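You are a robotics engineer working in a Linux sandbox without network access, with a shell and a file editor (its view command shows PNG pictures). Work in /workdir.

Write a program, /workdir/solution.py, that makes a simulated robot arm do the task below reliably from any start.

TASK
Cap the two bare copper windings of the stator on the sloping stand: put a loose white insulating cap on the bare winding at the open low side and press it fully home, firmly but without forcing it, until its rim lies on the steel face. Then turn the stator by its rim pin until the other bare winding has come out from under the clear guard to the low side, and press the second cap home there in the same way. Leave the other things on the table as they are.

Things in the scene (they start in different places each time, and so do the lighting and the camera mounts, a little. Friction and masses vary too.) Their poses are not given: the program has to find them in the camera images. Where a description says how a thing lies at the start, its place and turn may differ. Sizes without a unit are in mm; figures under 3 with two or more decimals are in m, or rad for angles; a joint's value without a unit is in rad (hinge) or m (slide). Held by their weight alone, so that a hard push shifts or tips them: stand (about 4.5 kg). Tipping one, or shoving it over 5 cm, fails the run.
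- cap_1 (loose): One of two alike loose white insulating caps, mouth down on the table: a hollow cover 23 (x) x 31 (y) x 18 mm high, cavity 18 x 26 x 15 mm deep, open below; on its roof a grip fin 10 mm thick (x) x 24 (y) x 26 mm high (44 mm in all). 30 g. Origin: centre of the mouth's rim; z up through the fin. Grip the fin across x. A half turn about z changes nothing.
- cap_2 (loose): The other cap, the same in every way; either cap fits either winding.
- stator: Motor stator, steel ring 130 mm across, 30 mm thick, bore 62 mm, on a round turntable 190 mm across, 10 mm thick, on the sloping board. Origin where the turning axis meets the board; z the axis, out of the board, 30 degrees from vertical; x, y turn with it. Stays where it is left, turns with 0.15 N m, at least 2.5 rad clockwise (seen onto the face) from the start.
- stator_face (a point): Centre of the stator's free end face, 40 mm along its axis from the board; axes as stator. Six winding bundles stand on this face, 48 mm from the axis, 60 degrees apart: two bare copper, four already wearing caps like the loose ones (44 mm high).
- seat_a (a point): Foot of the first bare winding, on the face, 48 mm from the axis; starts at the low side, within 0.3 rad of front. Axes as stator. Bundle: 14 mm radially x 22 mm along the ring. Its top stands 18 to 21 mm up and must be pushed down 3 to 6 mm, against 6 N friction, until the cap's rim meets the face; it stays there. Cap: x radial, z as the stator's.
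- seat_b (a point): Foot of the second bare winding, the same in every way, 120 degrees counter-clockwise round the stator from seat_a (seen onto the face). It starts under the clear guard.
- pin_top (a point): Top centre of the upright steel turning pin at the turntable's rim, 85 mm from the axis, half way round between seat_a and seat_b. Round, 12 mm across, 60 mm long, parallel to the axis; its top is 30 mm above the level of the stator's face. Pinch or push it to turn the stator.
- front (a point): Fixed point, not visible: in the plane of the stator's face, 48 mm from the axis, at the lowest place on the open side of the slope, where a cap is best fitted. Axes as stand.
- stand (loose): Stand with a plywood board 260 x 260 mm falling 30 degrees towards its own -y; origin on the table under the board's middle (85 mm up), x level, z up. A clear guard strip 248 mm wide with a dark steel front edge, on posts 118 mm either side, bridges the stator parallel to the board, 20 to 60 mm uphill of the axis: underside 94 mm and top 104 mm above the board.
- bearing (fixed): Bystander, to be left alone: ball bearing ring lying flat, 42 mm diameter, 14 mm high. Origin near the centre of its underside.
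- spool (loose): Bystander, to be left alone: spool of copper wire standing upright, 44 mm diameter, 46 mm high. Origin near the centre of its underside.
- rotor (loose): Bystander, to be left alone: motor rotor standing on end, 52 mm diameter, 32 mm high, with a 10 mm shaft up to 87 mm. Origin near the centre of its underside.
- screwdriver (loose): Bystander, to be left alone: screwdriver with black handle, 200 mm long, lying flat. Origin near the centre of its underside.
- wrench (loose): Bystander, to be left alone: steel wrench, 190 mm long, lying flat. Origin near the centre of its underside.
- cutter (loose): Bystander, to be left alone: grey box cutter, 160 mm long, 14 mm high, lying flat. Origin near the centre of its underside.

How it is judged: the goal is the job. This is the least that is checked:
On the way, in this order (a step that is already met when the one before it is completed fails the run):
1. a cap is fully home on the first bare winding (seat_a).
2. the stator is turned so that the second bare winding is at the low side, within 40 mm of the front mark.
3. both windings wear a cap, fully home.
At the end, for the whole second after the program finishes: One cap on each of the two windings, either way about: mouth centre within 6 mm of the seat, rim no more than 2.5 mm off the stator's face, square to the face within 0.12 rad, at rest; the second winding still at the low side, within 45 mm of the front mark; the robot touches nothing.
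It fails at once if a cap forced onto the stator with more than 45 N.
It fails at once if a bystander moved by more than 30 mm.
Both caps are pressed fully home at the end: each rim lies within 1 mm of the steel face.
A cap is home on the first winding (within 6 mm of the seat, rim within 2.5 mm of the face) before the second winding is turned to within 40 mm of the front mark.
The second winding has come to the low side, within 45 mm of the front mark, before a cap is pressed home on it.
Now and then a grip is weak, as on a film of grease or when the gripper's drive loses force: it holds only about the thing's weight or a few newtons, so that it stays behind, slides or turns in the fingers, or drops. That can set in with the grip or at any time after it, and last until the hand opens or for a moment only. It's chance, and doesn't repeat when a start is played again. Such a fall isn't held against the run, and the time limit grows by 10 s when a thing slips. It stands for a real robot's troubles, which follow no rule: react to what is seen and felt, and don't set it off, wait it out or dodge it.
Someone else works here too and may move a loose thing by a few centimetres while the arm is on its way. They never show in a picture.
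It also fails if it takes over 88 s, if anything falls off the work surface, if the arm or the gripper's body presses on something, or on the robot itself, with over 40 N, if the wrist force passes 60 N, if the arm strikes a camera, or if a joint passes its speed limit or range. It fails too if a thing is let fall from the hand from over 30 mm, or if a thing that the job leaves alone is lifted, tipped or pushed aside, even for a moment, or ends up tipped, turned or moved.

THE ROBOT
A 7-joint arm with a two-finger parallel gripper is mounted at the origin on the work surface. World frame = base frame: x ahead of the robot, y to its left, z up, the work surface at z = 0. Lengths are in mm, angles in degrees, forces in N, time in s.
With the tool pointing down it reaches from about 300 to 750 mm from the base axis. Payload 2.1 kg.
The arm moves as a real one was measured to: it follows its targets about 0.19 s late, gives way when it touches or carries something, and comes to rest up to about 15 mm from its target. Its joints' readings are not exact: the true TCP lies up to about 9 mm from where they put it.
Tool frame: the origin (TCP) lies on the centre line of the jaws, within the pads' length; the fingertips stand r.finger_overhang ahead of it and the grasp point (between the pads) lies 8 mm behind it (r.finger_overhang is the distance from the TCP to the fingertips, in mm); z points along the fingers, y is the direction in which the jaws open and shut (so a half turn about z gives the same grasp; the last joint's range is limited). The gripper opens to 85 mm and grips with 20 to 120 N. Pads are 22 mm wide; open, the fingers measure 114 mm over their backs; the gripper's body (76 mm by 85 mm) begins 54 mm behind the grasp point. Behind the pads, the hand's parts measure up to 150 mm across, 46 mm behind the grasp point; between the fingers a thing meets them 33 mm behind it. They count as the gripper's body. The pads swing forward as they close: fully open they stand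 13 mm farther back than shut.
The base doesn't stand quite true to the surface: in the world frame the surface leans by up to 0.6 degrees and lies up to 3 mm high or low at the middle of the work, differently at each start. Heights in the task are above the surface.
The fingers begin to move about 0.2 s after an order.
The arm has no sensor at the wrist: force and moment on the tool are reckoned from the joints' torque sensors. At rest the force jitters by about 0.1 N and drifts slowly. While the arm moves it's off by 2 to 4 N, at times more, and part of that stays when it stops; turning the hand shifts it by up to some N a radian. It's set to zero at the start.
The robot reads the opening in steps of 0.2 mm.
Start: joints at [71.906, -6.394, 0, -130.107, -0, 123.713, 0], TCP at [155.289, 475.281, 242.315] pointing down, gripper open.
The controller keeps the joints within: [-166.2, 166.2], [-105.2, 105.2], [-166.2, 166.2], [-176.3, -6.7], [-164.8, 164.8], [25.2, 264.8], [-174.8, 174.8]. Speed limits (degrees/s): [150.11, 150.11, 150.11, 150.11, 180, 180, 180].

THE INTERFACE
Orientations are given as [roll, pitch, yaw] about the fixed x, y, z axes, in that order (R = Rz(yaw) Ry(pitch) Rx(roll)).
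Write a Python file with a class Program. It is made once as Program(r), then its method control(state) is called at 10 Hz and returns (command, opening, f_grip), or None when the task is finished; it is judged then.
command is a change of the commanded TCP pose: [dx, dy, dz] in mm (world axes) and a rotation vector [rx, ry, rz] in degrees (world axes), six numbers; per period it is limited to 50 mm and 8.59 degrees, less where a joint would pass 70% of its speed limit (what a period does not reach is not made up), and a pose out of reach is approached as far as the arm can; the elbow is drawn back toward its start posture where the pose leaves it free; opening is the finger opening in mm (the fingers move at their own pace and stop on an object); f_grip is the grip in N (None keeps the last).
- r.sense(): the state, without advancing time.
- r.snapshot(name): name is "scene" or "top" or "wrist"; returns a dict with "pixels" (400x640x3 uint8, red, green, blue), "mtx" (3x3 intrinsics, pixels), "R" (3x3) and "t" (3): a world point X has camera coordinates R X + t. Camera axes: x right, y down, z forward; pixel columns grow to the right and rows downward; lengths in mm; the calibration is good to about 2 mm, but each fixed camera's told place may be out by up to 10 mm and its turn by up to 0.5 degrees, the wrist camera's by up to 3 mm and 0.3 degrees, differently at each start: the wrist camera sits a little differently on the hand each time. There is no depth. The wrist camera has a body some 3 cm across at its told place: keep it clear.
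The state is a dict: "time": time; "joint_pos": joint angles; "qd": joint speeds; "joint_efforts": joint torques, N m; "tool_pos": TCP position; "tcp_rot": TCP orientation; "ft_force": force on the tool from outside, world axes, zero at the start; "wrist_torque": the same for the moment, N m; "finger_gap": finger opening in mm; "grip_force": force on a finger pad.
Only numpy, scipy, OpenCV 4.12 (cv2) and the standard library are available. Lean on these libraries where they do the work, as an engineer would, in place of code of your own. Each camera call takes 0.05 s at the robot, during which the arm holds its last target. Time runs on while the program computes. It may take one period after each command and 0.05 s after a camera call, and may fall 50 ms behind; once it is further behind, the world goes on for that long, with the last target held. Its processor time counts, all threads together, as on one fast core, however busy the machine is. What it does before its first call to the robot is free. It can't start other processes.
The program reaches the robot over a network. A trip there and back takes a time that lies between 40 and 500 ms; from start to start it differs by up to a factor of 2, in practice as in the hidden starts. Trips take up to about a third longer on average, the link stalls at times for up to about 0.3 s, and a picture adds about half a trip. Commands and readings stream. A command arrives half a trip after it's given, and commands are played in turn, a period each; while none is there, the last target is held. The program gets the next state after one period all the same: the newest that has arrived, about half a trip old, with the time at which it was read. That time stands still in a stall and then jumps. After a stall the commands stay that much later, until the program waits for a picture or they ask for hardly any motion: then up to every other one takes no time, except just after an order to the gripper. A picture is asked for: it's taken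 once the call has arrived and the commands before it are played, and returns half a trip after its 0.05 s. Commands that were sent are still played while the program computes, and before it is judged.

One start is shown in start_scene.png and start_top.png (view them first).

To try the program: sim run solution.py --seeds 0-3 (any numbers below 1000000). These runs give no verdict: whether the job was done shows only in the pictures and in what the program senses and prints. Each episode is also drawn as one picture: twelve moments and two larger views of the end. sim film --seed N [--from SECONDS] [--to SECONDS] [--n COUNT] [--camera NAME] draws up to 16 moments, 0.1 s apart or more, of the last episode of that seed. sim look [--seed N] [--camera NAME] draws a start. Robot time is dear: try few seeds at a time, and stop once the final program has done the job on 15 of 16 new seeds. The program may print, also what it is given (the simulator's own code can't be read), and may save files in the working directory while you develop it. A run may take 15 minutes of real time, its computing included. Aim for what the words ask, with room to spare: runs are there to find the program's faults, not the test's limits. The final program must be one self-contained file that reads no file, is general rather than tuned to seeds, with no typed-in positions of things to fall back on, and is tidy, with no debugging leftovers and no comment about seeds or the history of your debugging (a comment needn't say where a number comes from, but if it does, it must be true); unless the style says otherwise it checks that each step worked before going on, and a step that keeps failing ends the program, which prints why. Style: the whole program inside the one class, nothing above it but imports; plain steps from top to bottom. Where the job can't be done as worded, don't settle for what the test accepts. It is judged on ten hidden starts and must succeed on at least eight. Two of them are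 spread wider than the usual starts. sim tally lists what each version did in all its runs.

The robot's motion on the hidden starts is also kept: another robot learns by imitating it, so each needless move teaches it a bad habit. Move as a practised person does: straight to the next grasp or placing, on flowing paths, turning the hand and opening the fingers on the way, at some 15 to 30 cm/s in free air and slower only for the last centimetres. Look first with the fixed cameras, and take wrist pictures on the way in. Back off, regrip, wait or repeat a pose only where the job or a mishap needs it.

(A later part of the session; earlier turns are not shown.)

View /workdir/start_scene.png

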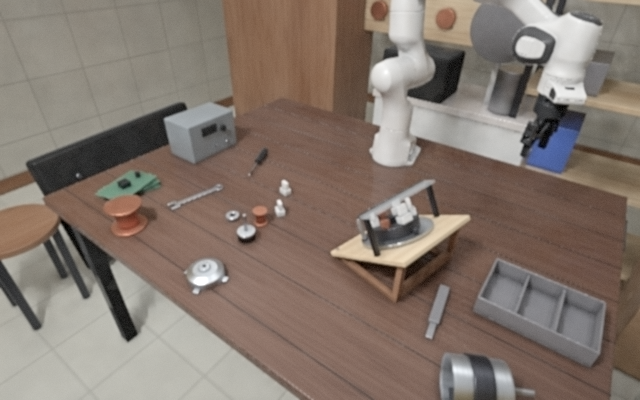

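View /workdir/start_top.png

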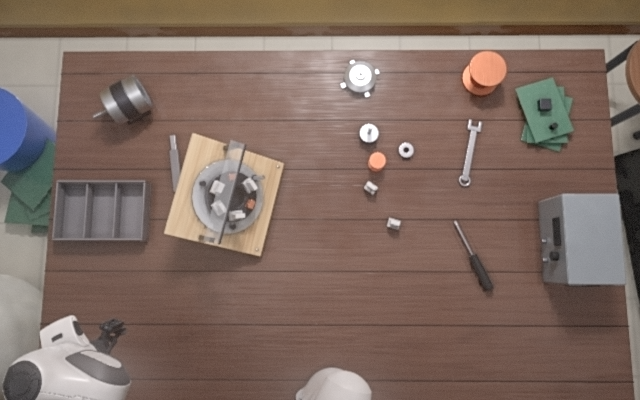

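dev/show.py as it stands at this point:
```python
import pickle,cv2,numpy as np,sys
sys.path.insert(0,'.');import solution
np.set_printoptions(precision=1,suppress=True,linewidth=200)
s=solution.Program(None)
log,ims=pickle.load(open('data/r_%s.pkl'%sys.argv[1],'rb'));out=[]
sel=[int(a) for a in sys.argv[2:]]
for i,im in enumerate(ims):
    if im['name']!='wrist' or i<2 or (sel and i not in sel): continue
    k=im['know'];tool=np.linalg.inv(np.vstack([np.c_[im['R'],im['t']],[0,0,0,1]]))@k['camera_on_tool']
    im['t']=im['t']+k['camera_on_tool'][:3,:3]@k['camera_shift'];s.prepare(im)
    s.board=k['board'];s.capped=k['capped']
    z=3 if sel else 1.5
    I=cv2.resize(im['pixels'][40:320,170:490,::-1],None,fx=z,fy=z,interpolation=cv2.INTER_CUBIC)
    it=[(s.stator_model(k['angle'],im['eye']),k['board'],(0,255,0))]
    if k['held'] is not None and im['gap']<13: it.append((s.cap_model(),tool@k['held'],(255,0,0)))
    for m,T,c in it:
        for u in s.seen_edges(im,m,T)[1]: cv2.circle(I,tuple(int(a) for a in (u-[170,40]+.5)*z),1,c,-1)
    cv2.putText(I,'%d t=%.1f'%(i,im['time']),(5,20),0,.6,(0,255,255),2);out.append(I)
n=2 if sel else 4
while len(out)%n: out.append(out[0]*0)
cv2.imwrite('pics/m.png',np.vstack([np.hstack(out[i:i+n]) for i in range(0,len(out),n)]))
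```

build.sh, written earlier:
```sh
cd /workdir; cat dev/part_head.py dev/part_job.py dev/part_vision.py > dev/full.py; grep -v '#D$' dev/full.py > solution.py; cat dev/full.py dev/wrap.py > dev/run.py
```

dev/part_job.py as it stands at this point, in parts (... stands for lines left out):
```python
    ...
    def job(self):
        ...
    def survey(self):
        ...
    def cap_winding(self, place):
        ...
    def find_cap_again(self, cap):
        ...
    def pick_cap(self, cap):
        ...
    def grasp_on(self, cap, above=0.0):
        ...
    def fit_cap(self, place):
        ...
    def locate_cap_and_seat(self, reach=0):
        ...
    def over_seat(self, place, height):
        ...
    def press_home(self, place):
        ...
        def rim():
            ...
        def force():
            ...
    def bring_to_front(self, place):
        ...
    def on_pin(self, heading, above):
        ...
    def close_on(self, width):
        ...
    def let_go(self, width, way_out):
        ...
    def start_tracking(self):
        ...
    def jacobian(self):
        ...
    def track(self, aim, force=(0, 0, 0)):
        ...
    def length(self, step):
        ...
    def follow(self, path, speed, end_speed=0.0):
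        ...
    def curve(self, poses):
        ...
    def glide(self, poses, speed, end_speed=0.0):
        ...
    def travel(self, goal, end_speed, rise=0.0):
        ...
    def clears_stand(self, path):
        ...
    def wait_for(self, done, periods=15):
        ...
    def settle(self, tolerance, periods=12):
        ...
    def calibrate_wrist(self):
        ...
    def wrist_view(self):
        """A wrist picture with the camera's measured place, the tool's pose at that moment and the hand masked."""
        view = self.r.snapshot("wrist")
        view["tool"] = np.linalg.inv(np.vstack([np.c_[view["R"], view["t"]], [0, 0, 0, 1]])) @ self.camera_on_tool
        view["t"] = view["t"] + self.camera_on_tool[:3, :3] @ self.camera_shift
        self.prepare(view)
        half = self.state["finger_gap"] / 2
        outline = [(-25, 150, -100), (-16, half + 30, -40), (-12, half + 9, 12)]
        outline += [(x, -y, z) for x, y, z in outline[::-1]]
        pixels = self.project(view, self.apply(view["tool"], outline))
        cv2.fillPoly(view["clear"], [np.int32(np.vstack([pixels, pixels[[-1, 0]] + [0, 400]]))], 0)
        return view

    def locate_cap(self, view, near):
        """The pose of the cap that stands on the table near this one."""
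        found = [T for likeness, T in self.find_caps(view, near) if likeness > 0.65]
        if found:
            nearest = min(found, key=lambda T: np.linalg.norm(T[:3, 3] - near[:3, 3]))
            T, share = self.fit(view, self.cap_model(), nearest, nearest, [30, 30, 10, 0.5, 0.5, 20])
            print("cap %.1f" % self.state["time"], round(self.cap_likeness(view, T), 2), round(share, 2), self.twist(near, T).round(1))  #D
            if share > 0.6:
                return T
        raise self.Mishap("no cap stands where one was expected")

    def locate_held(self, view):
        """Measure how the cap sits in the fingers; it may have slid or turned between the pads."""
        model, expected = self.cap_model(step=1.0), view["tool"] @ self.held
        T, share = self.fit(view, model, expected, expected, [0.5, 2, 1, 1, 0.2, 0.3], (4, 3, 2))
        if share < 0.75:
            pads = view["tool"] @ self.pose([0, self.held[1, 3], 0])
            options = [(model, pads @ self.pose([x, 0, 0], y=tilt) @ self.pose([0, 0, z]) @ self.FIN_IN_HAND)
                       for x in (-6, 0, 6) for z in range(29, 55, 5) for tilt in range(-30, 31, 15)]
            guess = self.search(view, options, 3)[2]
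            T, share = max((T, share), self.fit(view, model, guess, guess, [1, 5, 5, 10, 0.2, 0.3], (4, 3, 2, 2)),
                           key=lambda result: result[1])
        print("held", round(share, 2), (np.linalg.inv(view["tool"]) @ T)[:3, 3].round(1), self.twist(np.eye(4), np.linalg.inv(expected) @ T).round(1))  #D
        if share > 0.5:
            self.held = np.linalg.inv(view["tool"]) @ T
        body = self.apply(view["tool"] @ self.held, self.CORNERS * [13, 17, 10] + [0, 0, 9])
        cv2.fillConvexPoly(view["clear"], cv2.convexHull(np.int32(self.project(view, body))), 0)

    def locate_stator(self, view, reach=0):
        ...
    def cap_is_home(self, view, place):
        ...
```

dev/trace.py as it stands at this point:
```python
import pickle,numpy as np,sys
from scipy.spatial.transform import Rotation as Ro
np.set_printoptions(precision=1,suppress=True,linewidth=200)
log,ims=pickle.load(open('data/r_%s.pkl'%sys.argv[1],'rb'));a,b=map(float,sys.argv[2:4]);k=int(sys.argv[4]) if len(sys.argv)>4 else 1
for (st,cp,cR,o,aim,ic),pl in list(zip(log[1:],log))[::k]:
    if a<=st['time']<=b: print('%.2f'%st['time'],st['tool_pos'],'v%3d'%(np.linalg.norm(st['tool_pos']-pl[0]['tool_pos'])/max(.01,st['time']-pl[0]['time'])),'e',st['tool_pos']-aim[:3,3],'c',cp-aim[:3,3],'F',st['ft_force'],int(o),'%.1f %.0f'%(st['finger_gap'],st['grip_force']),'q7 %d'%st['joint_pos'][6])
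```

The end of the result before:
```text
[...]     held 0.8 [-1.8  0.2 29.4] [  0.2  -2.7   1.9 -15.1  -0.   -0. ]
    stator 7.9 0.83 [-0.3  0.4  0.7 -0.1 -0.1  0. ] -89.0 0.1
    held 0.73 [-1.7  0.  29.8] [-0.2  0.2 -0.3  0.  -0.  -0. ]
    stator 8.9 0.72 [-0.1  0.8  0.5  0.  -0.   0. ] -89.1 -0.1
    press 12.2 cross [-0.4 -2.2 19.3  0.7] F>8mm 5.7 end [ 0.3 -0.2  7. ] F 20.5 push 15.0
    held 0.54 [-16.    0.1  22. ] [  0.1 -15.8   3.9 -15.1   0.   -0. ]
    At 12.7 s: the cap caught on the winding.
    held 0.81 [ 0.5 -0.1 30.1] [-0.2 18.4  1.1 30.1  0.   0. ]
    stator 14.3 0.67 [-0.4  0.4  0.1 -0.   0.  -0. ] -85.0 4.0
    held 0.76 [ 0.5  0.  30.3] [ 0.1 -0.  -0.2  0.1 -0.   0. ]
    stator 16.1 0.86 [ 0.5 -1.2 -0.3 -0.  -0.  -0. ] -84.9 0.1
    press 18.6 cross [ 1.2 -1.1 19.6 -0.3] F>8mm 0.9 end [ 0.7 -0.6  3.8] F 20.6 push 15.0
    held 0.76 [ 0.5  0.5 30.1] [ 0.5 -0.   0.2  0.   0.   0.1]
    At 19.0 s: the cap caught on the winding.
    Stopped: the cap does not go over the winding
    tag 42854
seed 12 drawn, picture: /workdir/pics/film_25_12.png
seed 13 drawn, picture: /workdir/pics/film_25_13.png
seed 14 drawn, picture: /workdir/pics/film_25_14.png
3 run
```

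```bash
cd /workdir; python3 dev/show.py 42854 5 7; cp pics/m.png pics/m2.png; python3 dev/show.py 34131 5 6; python3 -c "
import cv2,numpy as np;cv2.imwrite('pics/m.png',np.vstack([cv2.imread('pics/m.png'),cv2.imread('pics/m2.png')]))"; python3 dev/trace.py 34131 9.3 11.2;python3 dev/trace.py 34131 13.6 15.5
```

View /workdir/pics/m.png

```text
9.38 [608.1 163.2 137.8] v 18 e [-1.7 -5.2  7.8] c [7.3 0.6 1.1] F [-0.2  1.   1.9] 0 8.7 54 q7 -5
9.49 [608.2 164.5 135.5] v 24 e [-1.9 -5.1  7.8] c [7.3 0.6 1.1] F [-0.5  0.2  1.6] 0 8.7 54 q7 -5
9.58 [608.4 165.8 133.4] v 27 e [-2.  -5.   7.8] c [7.3 0.6 1.1] F [-0.7  0.9  1.4] 0 8.7 54 q7 -5
9.68 [608.7 167.1 131. ] v 27 e [-2.  -4.8  7.7] c [7.3 0.6 1.1] F [-0.5  1.4  1.3] 0 8.7 54 q7 -5
9.78 [609.  168.4 128.7] v 26 e [-1.9 -4.7  7.5] c [7.3 0.6 1.1] F [-1.2  1.   1.5] 0 8.7 54 q7 -5
9.89 [609.5 168.7 128. ] v  8 e [-1.4 -4.5  6.8] c [ 5.1  2.6 -4. ] F [-1.7 -0.1  2.9] 0 8.7 54 q7 -5
9.99 [609.6 168.7 127.9] v  1 e [-1.3 -4.5  6.8] c [ 3.   4.6 -9.1] F [-3.4 -1.   5.5] 0 8.7 54 q7 -5
10.09 [609.5 168.8 127.6] v  3 e [-1.4 -4.3  6.5] c [  1.    6.7 -14.2] F [-2.6 -1.4  5.7] 0 8.7 54 q7 -5
10.18 [609.6 169.5 126.5] v 14 e [-1.3 -3.6  5.3] c [ -0.9   9.  -19.3] F [-1.1 -1.5  6.2] 0 8.7 54 q7 -5
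10.29 [609.8 171.  123.9] v 28 e [-1.1 -2.1  2.7] c [ -2.8  11.2 -24.4] F [ 0.4 -1.1  6.2] 0 8.7 54 q7 -5
10.39 [610.3 171.2 123.5] v  6 e [-0.6 -2.   2.3] c [ -4.6  13.5 -29.6] F [-3.6 -5.3 13.1] 0 8.7 56 q7 -5
10.49 [610.3 171.2 123.4] v  1 e [-0.6 -1.9  2.2] c [ -4.6  13.5 -29.6] F [-4.2 -6.5 15.7] 0 8.7 56 q7 -5
10.59 [610.2 171.3 123.3] v  1 e [-0.7 -1.9  2.1] c [ -4.8  13.4 -29.6] F [-4.8 -7.8 18.5] 0 8.7 56 q7 -5
10.68 [610.2 171.3 123.2] v  0 e [-0.7 -1.8  2. ] c [ -2.2   9.2 -20.4] F [-4.5 -7.8 18.8] 0 8.7 57 q7 -5
10.90 [610.1 171.3 123.2] v  0 e [-0.8 -1.9  2. ] c [  0.1   4.8 -11.4] F [-3.4 -7.8 18.3] 0 8.7 56 q7 -5
11.01 [610.2 171.2 123.3] v  1 e [-0.7 -2.   2.1] c [ 2.3  1.3 -3.7] F [-3.2 -6.3 15.1] 0 8.7 56 q7 -5
11.11 [610.3 171.1 123.4] v  2 e [-0.1 -0.4 -0.9] c [ 1.1 -0.5  2.6] F [-2.5 -3.8 10.8] 0 8.7 55 q7 -5
11.20 [610.4 171.  123.6] v  2 e [ 0.9  2.5 -6.5] c [-0.4 -0.9  4.4] F [-2.5 -2.7  7. ] 0 8.7 55 q7 -5
13.63 [608.1 162.8 142.7] v  9 e [-1.6 -4.   8.4] c [6.8 3.7 0.4] F [-1.2  1.6  1.3] 0 8.7 54 q7 -4
13.73 [608.2 163.4 140.6] v 22 e [-1.8 -4.6  8.4] c [6.9 3.4 0.3] F [-1.2  1.1  1.2] 0 8.7 54 q7 -4
13.82 [608.1 164.8 137.8] v 33 e [-2.2 -4.4  7.9] c [7.2 2.4 0.3] F [-0.8  1.5  1.7] 0 8.7 54 q7 -4
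13.93 [607.9 166.5 134.5] v 34 e [-2.6 -3.8  6.8] c [7.3 1.4 0.2] F [-0.1  1.9  1.9] 0 8.7 54 q7 -4
14.03 [608.1 167.6 131.8] v 29 e [-2.7 -3.9  6.2] c [7.3 0.9 0.2] F [-1.   1.4  1.2] 0 8.7 54 q7 -4
14.12 [608.6 168.4 129.8] v 23 e [-2.4 -4.3  6.4] c [7.2 1.7 0.2] F [-0.5  1.8  1.9] 0 8.7 54 q7 -4
14.22 [609.3 169.1 128.1] v 19 e [-2.  -4.8  6.9] c [7.1 2.8 0.2] F [-0.7  1.7  1.6] 0 8.7 54 q7 -4
14.32 [609.9 169.9 126.4] v 19 e [-1.4 -4.   5.2] c [ 5.4  3.9 -4.9] F [-0.9  2.3  1.8] 0 8.7 54 q7 -4
14.43 [610.3 171.1 124.2] v 23 e [-1.  -2.8  3. ] c [ 3.6  5.1 -9.9] F [-0.3  1.1  1.7] 0 8.7 54 q7 -4
14.53 [610.7 171.2 123.9] v  5 e [-0.6 -2.6  2.7] c [  1.8   7.3 -15. ] F [-5.  -2.5  7.4] 0 8.7 55 q7 -4
14.62 [610.6 171.3 123.8] v  0 e [-0.7 -2.6  2.6] c [  0.1   9.6 -20.1] F [-5.1 -2.8  8.7] 0 8.7 55 q7 -4
14.72 [610.6 171.3 123.7] v  1 e [-0.7 -2.6  2.5] c [ -1.6  11.9 -25.2] F [-5.3 -3.8 11.5] 0 8.7 55 q7 -4
14.82 [610.5 171.4 123.6] v  1 e [-0.8 -2.5  2.4] c [ -1.6  11.9 -25.2] F [-5.6 -5.3 14.3] 0 8.7 56 q7 -4
14.93 [610.5 171.4 123.5] v  1 e [-0.8 -2.5  2.3] c [ -1.6  11.9 -25.2] F [-6.2 -6.7 17.2] 0 8.7 56 q7 -4
15.03 [610.5 171.5 123.4] v  0 e [-0.8 -2.4  2.2] c [  1.    8.4 -17.5] F [-6.4 -7.4 18.2] 0 8.7 56 q7 -4
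15.26 [610.5 171.5 123.4] v  0 e [-0.9 -2.4  2.2] c [ 3.5  5.  -9.9] F [-6.5 -7.5 18.2] 0 8.7 56 q7 -4
15.36 [610.5 171.4 123.5] v  1 e [-0.8 -2.5  2.3] c [ 5.6  2.1 -3.5] F [-6.3 -6.5 16.9] 0 8.7 56 q7 -4
15.47 [610.7 171.3 123.6] v  2 e [-0.1 -1.  -0.7] c [3.7 0.1 1.9] F [-6.1 -4.6 13.7] 0 8.7 56 q7 -4
```

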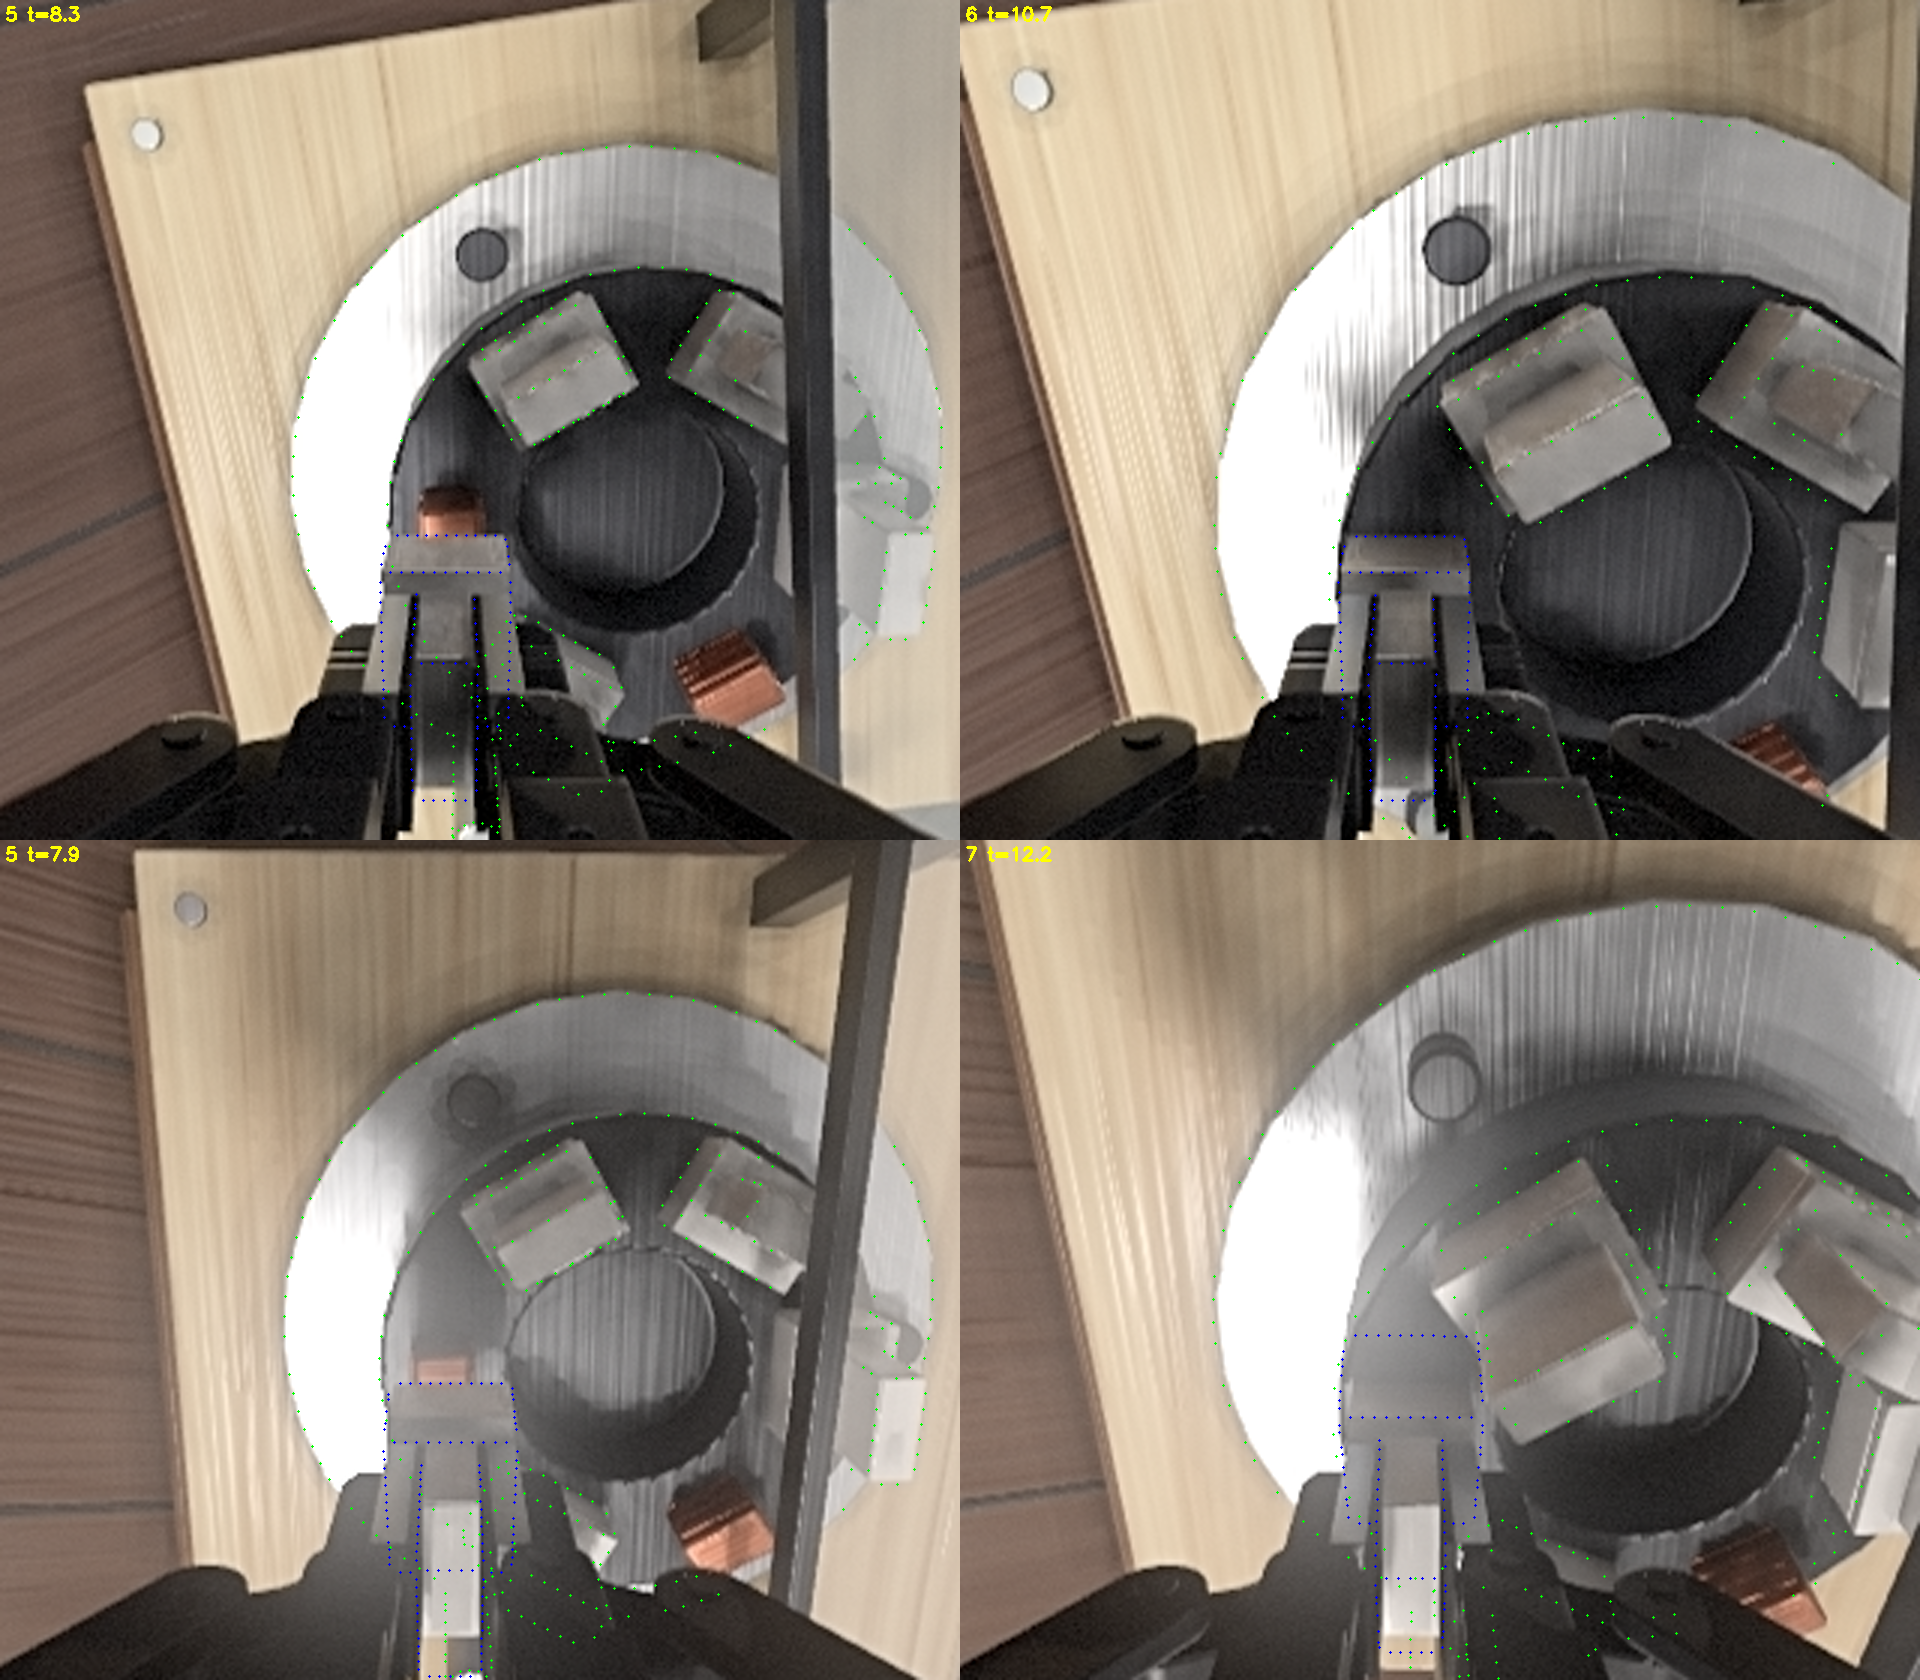

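```bash
cd /workdir; mkdir -p keep; cp data/r_34131.pkl data/r_42854.pkl data/r_49329.pkl data/r_4203.pkl keep/; cat > dev/v5.py <<'E'
import pickle,cv2,numpy as np
out=[]
for tag,ii in (('34131',(3,4)),('42854',(3,4)),('49329',(3,4,10,11)),('4203',(3,4,10,11))):
    log,ims=pickle.load(open('keep/r_%s.pkl'%tag,'rb'))
    for i in ii: out.append(cv2.resize(ims[i]['pixels'][175:325,290:354,::-1],None,fx=5,fy=5,interpolation=cv2.INTER_CUBIC))
cv2.imwrite('pics/m.png',np.vstack([np.hstack(out[0::2]),np.hstack(out[1::2])]))
E
python3 dev/v5.py; cat > dev/tv3.py <<'E'
import pickle,glob,numpy as np,sys
sys.path.insert(0,'dev');import full
class R:
    finger_overhang=11
    def snapshot(s,n): return s.d[n]
r=R();o=[]
for f in sorted(glob.glob('data/s0_*'),key=lambda f:int(f.split('_')[1])):
    r.d=pickle.load(open(f,'rb'));s=full.Program(r);st=r.d['st'];s.tool=s.pose(st['tool_pos'],**dict(zip('xyz',st['tcp_rot'])));s.calibrate_wrist();o.append(s.camera_shift)
print(np.mean(o,0),np.std(o,0))
E
python3 dev/tv3.py
```

View /workdir/pics/m.png

```text
calib [ 2.5  1.6 -2.5] 0.93
calib [ 2.9 -1.4 -2.7] 0.93
calib [ 3.5 -0.7 -1.5] 0.97
calib [ 0.9 -0.5 -3.5] 0.93
calib [ 0.7 -0.4  0.3] 0.93
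calib [-0.9 -1.3 -0.4] 0.93
calib [ 1.1 -1.2 -4.5] 0.92
calib [ 1.1  0.4 -3. ] 0.95
calib [ 1.9  0.6 -2.7] 0.93
calib [ 1.3 -1.7 -2.5] 0.95
calib [ 2.8  1.5 -0.7] 0.95
calib [ 3.6 -1.3 -1. ] 0.95
calib [ 0.3 -0.2 -4. ] 0.92
calib [ 1.4 -1.9 -3.2] 0.98
calib [ 2.3 -1.2 -2.8] 0.93
calib [ 0.6  2.2 -4.2] 0.87
calib [ 2.9  0.1 -3.5] 0.97
calib [-0.5  0.  -3.9] 0.93
calib [ 2.6 -0.7 -4.4] 0.93
calib [ 2.   1.1 -2. ] 0.92
[ 1.6484574  -0.25690199 -2.64135067] [1.22543015 1.14388187 1.34285646]
```

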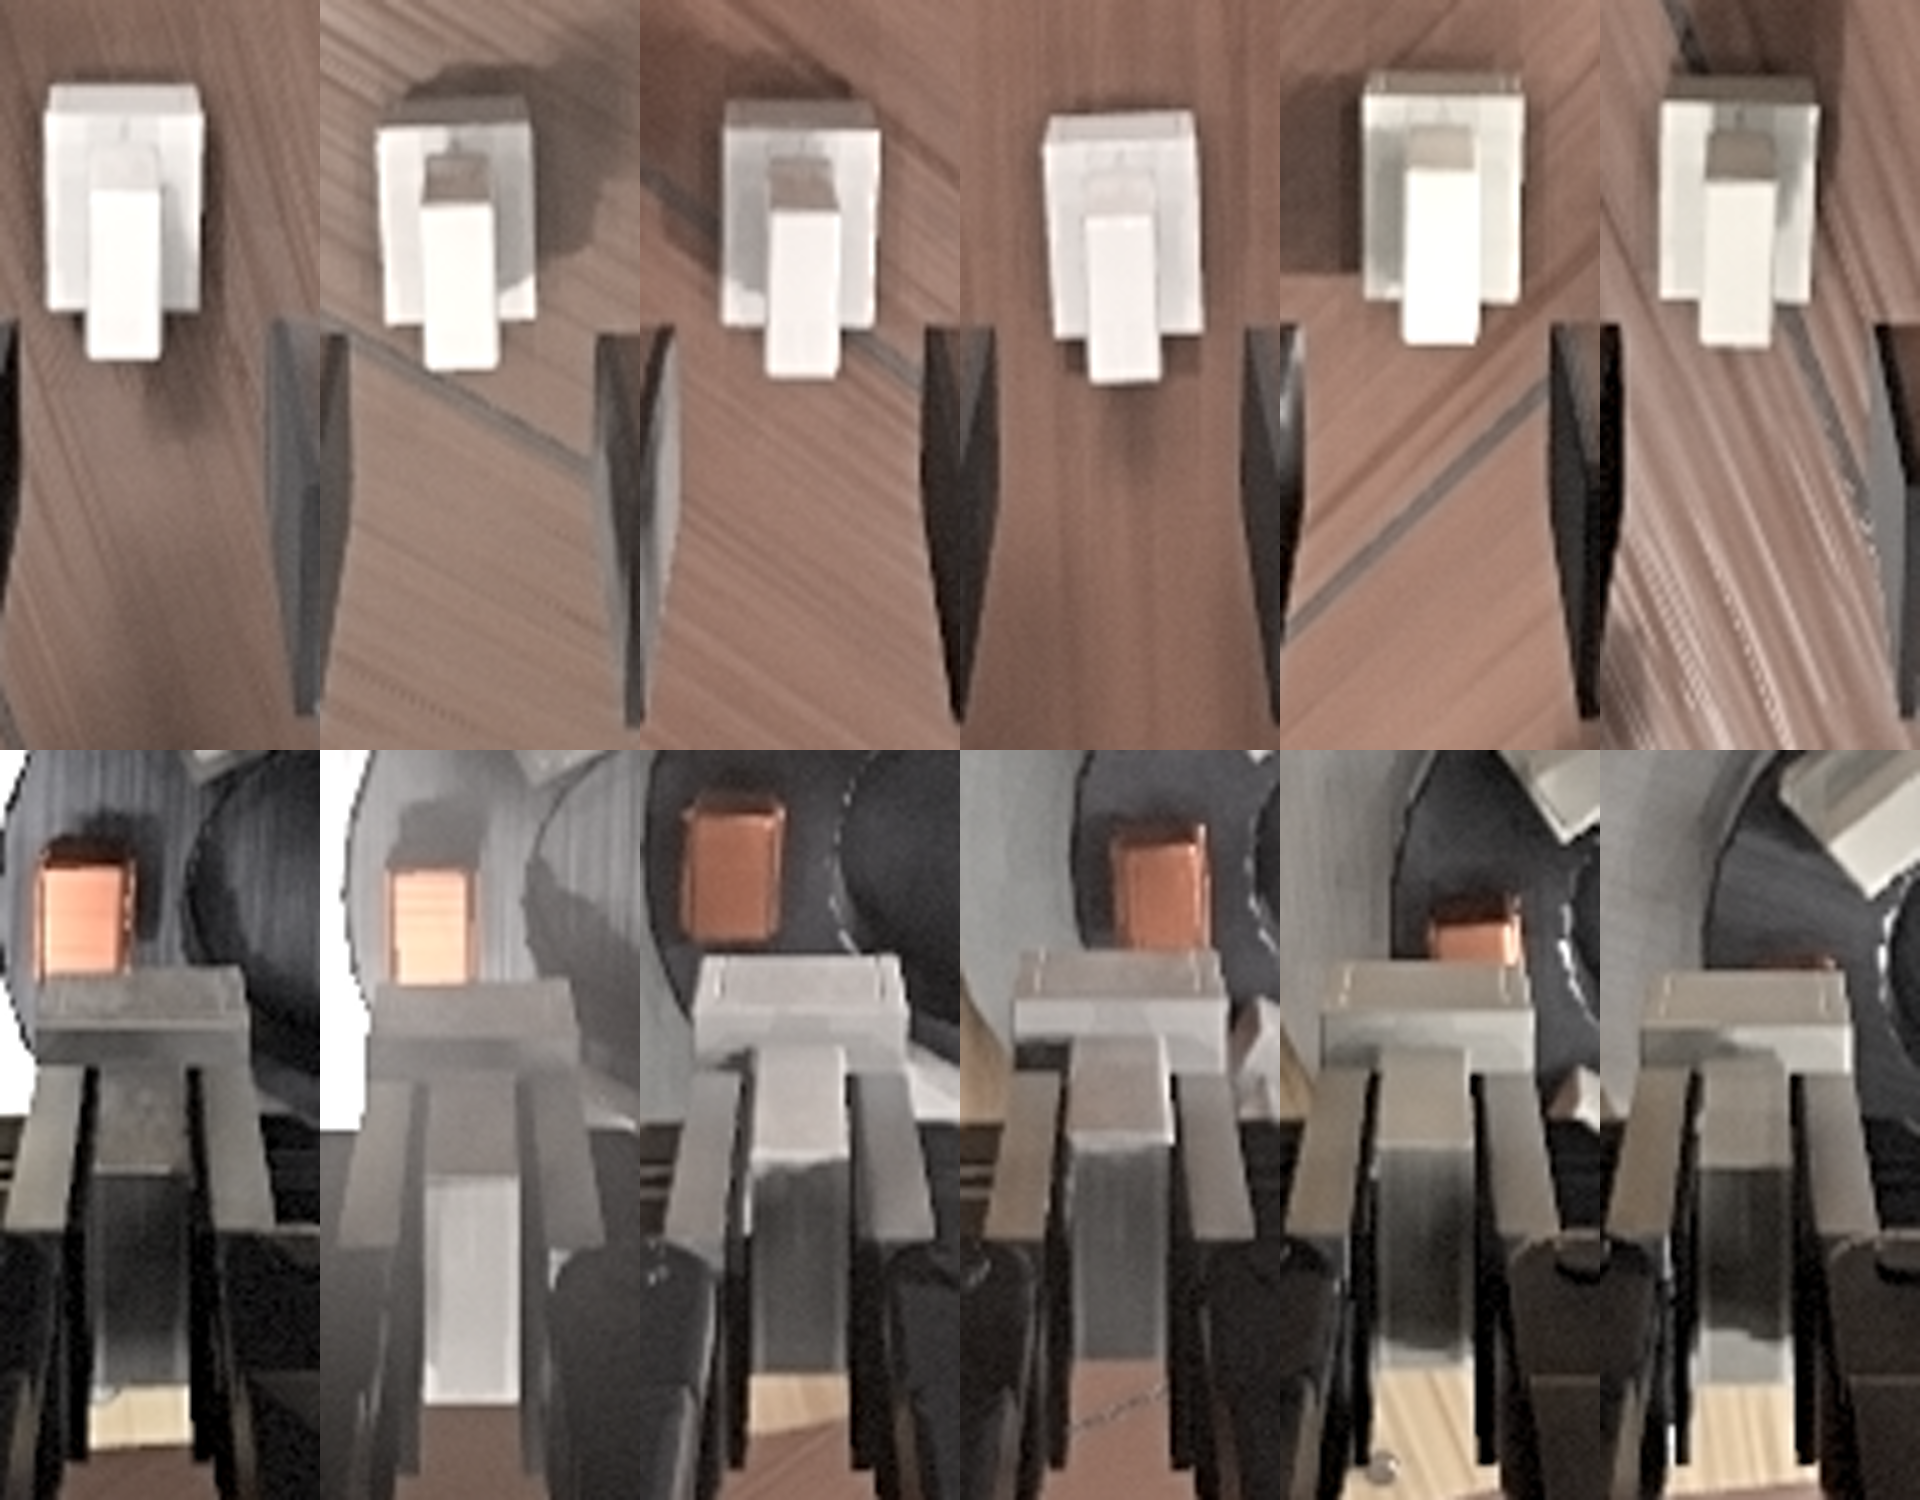

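```bash
cd /workdir; python3 - <<'E'
s=open('dev/part_job.py').read()
a=s.index('        half = self.state["finger_gap"] / 2');b=s.index("        return view\n",a)
s=s[:a]+'''        half = self.state["finger_gap"] / 2 - 0.5
        finger = np.array([(x, y, z) for x in (-12, 30) for y, z in
                           ((half, 12), (half + 9, 12), (half + 36, -35), (130, -100), (half, -100))])
        for side in (1, -1):
            self.mask(view, self.apply(view["tool"], finger * [1, side, 1]))
        self.mask(view, self.apply(view["tool"], self.CORNERS * [30, 60, 25] + [0, 0, -70]))
'''+s[b:]
s=s.replace("    def locate_cap(self",'''    def mask(self, view, points):
        cv2.fillConvexPoly(view["clear"], cv2.convexHull(np.int32(np.rint(self.project(view, points)))), 0)

    def locate_cap(self''')
s=s.replace('''        body = self.apply(view["tool"] @ self.held, self.CORNERS * [13, 17, 10] + [0, 0, 9])
        cv2.fillConvexPoly(view["clear"], cv2.convexHull(np.int32(self.project(view, body))), 0)
''','''        self.mask(view, self.apply(view["tool"] @ self.held, self.CORNERS * [13, 17, 24] + [0, 0, 22]))
''')
open('dev/part_job.py','w').write(s)
E
sh dev/build.sh; cat > dev/off.py <<'E'
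import pickle,glob,numpy as np,sys,cv2
sys.path.insert(0,'dev');import full
np.set_printoptions(precision=1,suppress=True,linewidth=200)
class R:
    finger_overhang=11
    def snapshot(s,n): return dict(s.d)
r=R();s=full.Program(r)
def getview(im):
    r.d=im;k=im['know']
    for a,b in k.items(): setattr(s,a,b)
    s.state=dict(finger_gap=im['gap'],time=im['time']);return s.wrist_view()
def load(tag):
    f=glob.glob('keep/r_%s.pkl'%tag) or glob.glob('data/r_%s.pkl'%tag)
    return pickle.load(open(f[0],'rb'))
E
cat > dev/tv4.py <<'E'
exec(open('dev/off.py').read())
for tag,sets in (('34131',[(2,3,4,5,35.7)]),('42854',[(2,3,4,5,33.9)]),('49329',[(2,3,4,5,34.3),(9,10,11,12,34.1)]),('4203',[(2,3,4,5,33.7),(9,10,11,12,34.8)])):
  log,ims=load(tag)
  for a,b,c,d,zt in sets:
    st=[l[0] for l in log if l[0]['grip_force']>10 and l[0]['time']>ims[b]['time']][0];G=s.pose(st['tool_pos'],**dict(zip('xyz',st['tcp_rot'])))
    print(tag,zt)
    for gam in (1,2.2):
      o=[]
      def gv(i):
        v=getview(ims[i]);v['smooth']=cv2.GaussianBlur(np.float32(255*(v['pixels']/255.)**gam),(0,0),.7) if gam>1 else v['smooth'];return v
      for i in (a,b):
        v=getview(ims[i]);s.table=0;T=s.find_caps(v,G)[0][1];v=gv(i);T,sh=s.fit(v,s.cap_model(),T,T,[30,30,10,.5,.5,20]);h=(np.linalg.inv(G)@T)[:3,3];o.append(np.r_[h[0],h[2]-zt,sh*10])
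      for i in (c,d):
        v=gv(i);E=v['tool']@s.pose([h[0],0,h[2]])@s.FIN_IN_HAND
        T,sh=s.fit(v,s.cap_model(step=.7),E,E,[.5,2,3,.4,.2,.3],(4,3,2));H=np.linalg.inv(v['tool'])@T;o.append(np.r_[H[0,3],H[2,3]-zt,s.twist(s.FIN_IN_HAND,H)[4],sh*10])
      print('  ',gam,*o)
v=getview(ims[4]);v2=getview(ims[3]);cv2.imwrite('pics/m.png',np.hstack([np.uint8(x['pixels'][...,::-1]*.7+70*(1-x['clear'][...,None])*np.array([0,1,0])) for x in (v,v2)]))
E
python3 dev/tv4.py
```

View /workdir/pics/m.png

```text
34131 35.7
   1 [-0.6 -6.1  6.6] [ 0.1 -2.5  8.7] [ 0.5 -6.3 -0.3  7.7] [ 1.9 -2.7 -0.3  7.5]
   2.2 [-0.3 -3.8  6.9] [ 0.4 -1.2  8.6] [ 0.8 -5.5 -0.4  8.5] [ 2.  -2.2 -0.4  8.3]
42854 33.9
   1 [-0.1 -4.1  7.1] [ 0.  -1.6  8.7] [ 1.4 -1.2  0.1  8.9] [ 1.  -1.8 -0.   7.3]
   2.2 [ 0.2 -2.7  7. ] [ 0.4 -0.6  8.9] [ 1.5 -0.8  0.1  8.8] [ 1.2 -1.2 -0.   7.9]
49329 34.3
   1 [-1.2 -4.9  7.9] [-1.6 -0.8  8.8] [-0.8 -0.7 -0.1  6.7] [-1.  -1.4 -0.4  9.1]
   2.2 [-1.  -2.4  7.7] [-1.2  0.2  8.8] [-0.6 -0.1 -0.2  6.7] [-0.7 -0.9 -0.6  9.8]
49329 34.1
   1 [-0.4 -2.3  9.5] [-0.7  0.1  8.2] [-1.   1.3  0.4  8.7] [-0.9  1.4  0.3  9. ]
   2.2 [0.3 0.1 9.4] [-0.4  1.3  9. ] [-0.7  2.   0.4  8.7] [-0.6  2.2  0.3  8.5]
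4203 33.7
   1 [ 1.6 -1.6  8.7] [1.1 1.  8.7] [0.4 0.7 0.3 8.3] [0.3 0.6 0.3 9.2]
   2.2 [2.2 0.7 8.7] [1.3 1.6 8.6] [0.5 0.9 0.3 8. ] [0.5 0.9 0.4 8.9]
4203 34.8
   1 [-0.6 -2.2  8.9] [ 1.  -0.6  8.8] [ 1.5 -1.3 -0.2  9.1] [ 1.6 -1.  -0.1  9.6]
   2.2 [-0.1 -0.4  8.6] [1.4 0.4 8.6] [ 1.8 -0.6 -0.2  9.1] [ 1.9 -0.1 -0.1  9.7]
```

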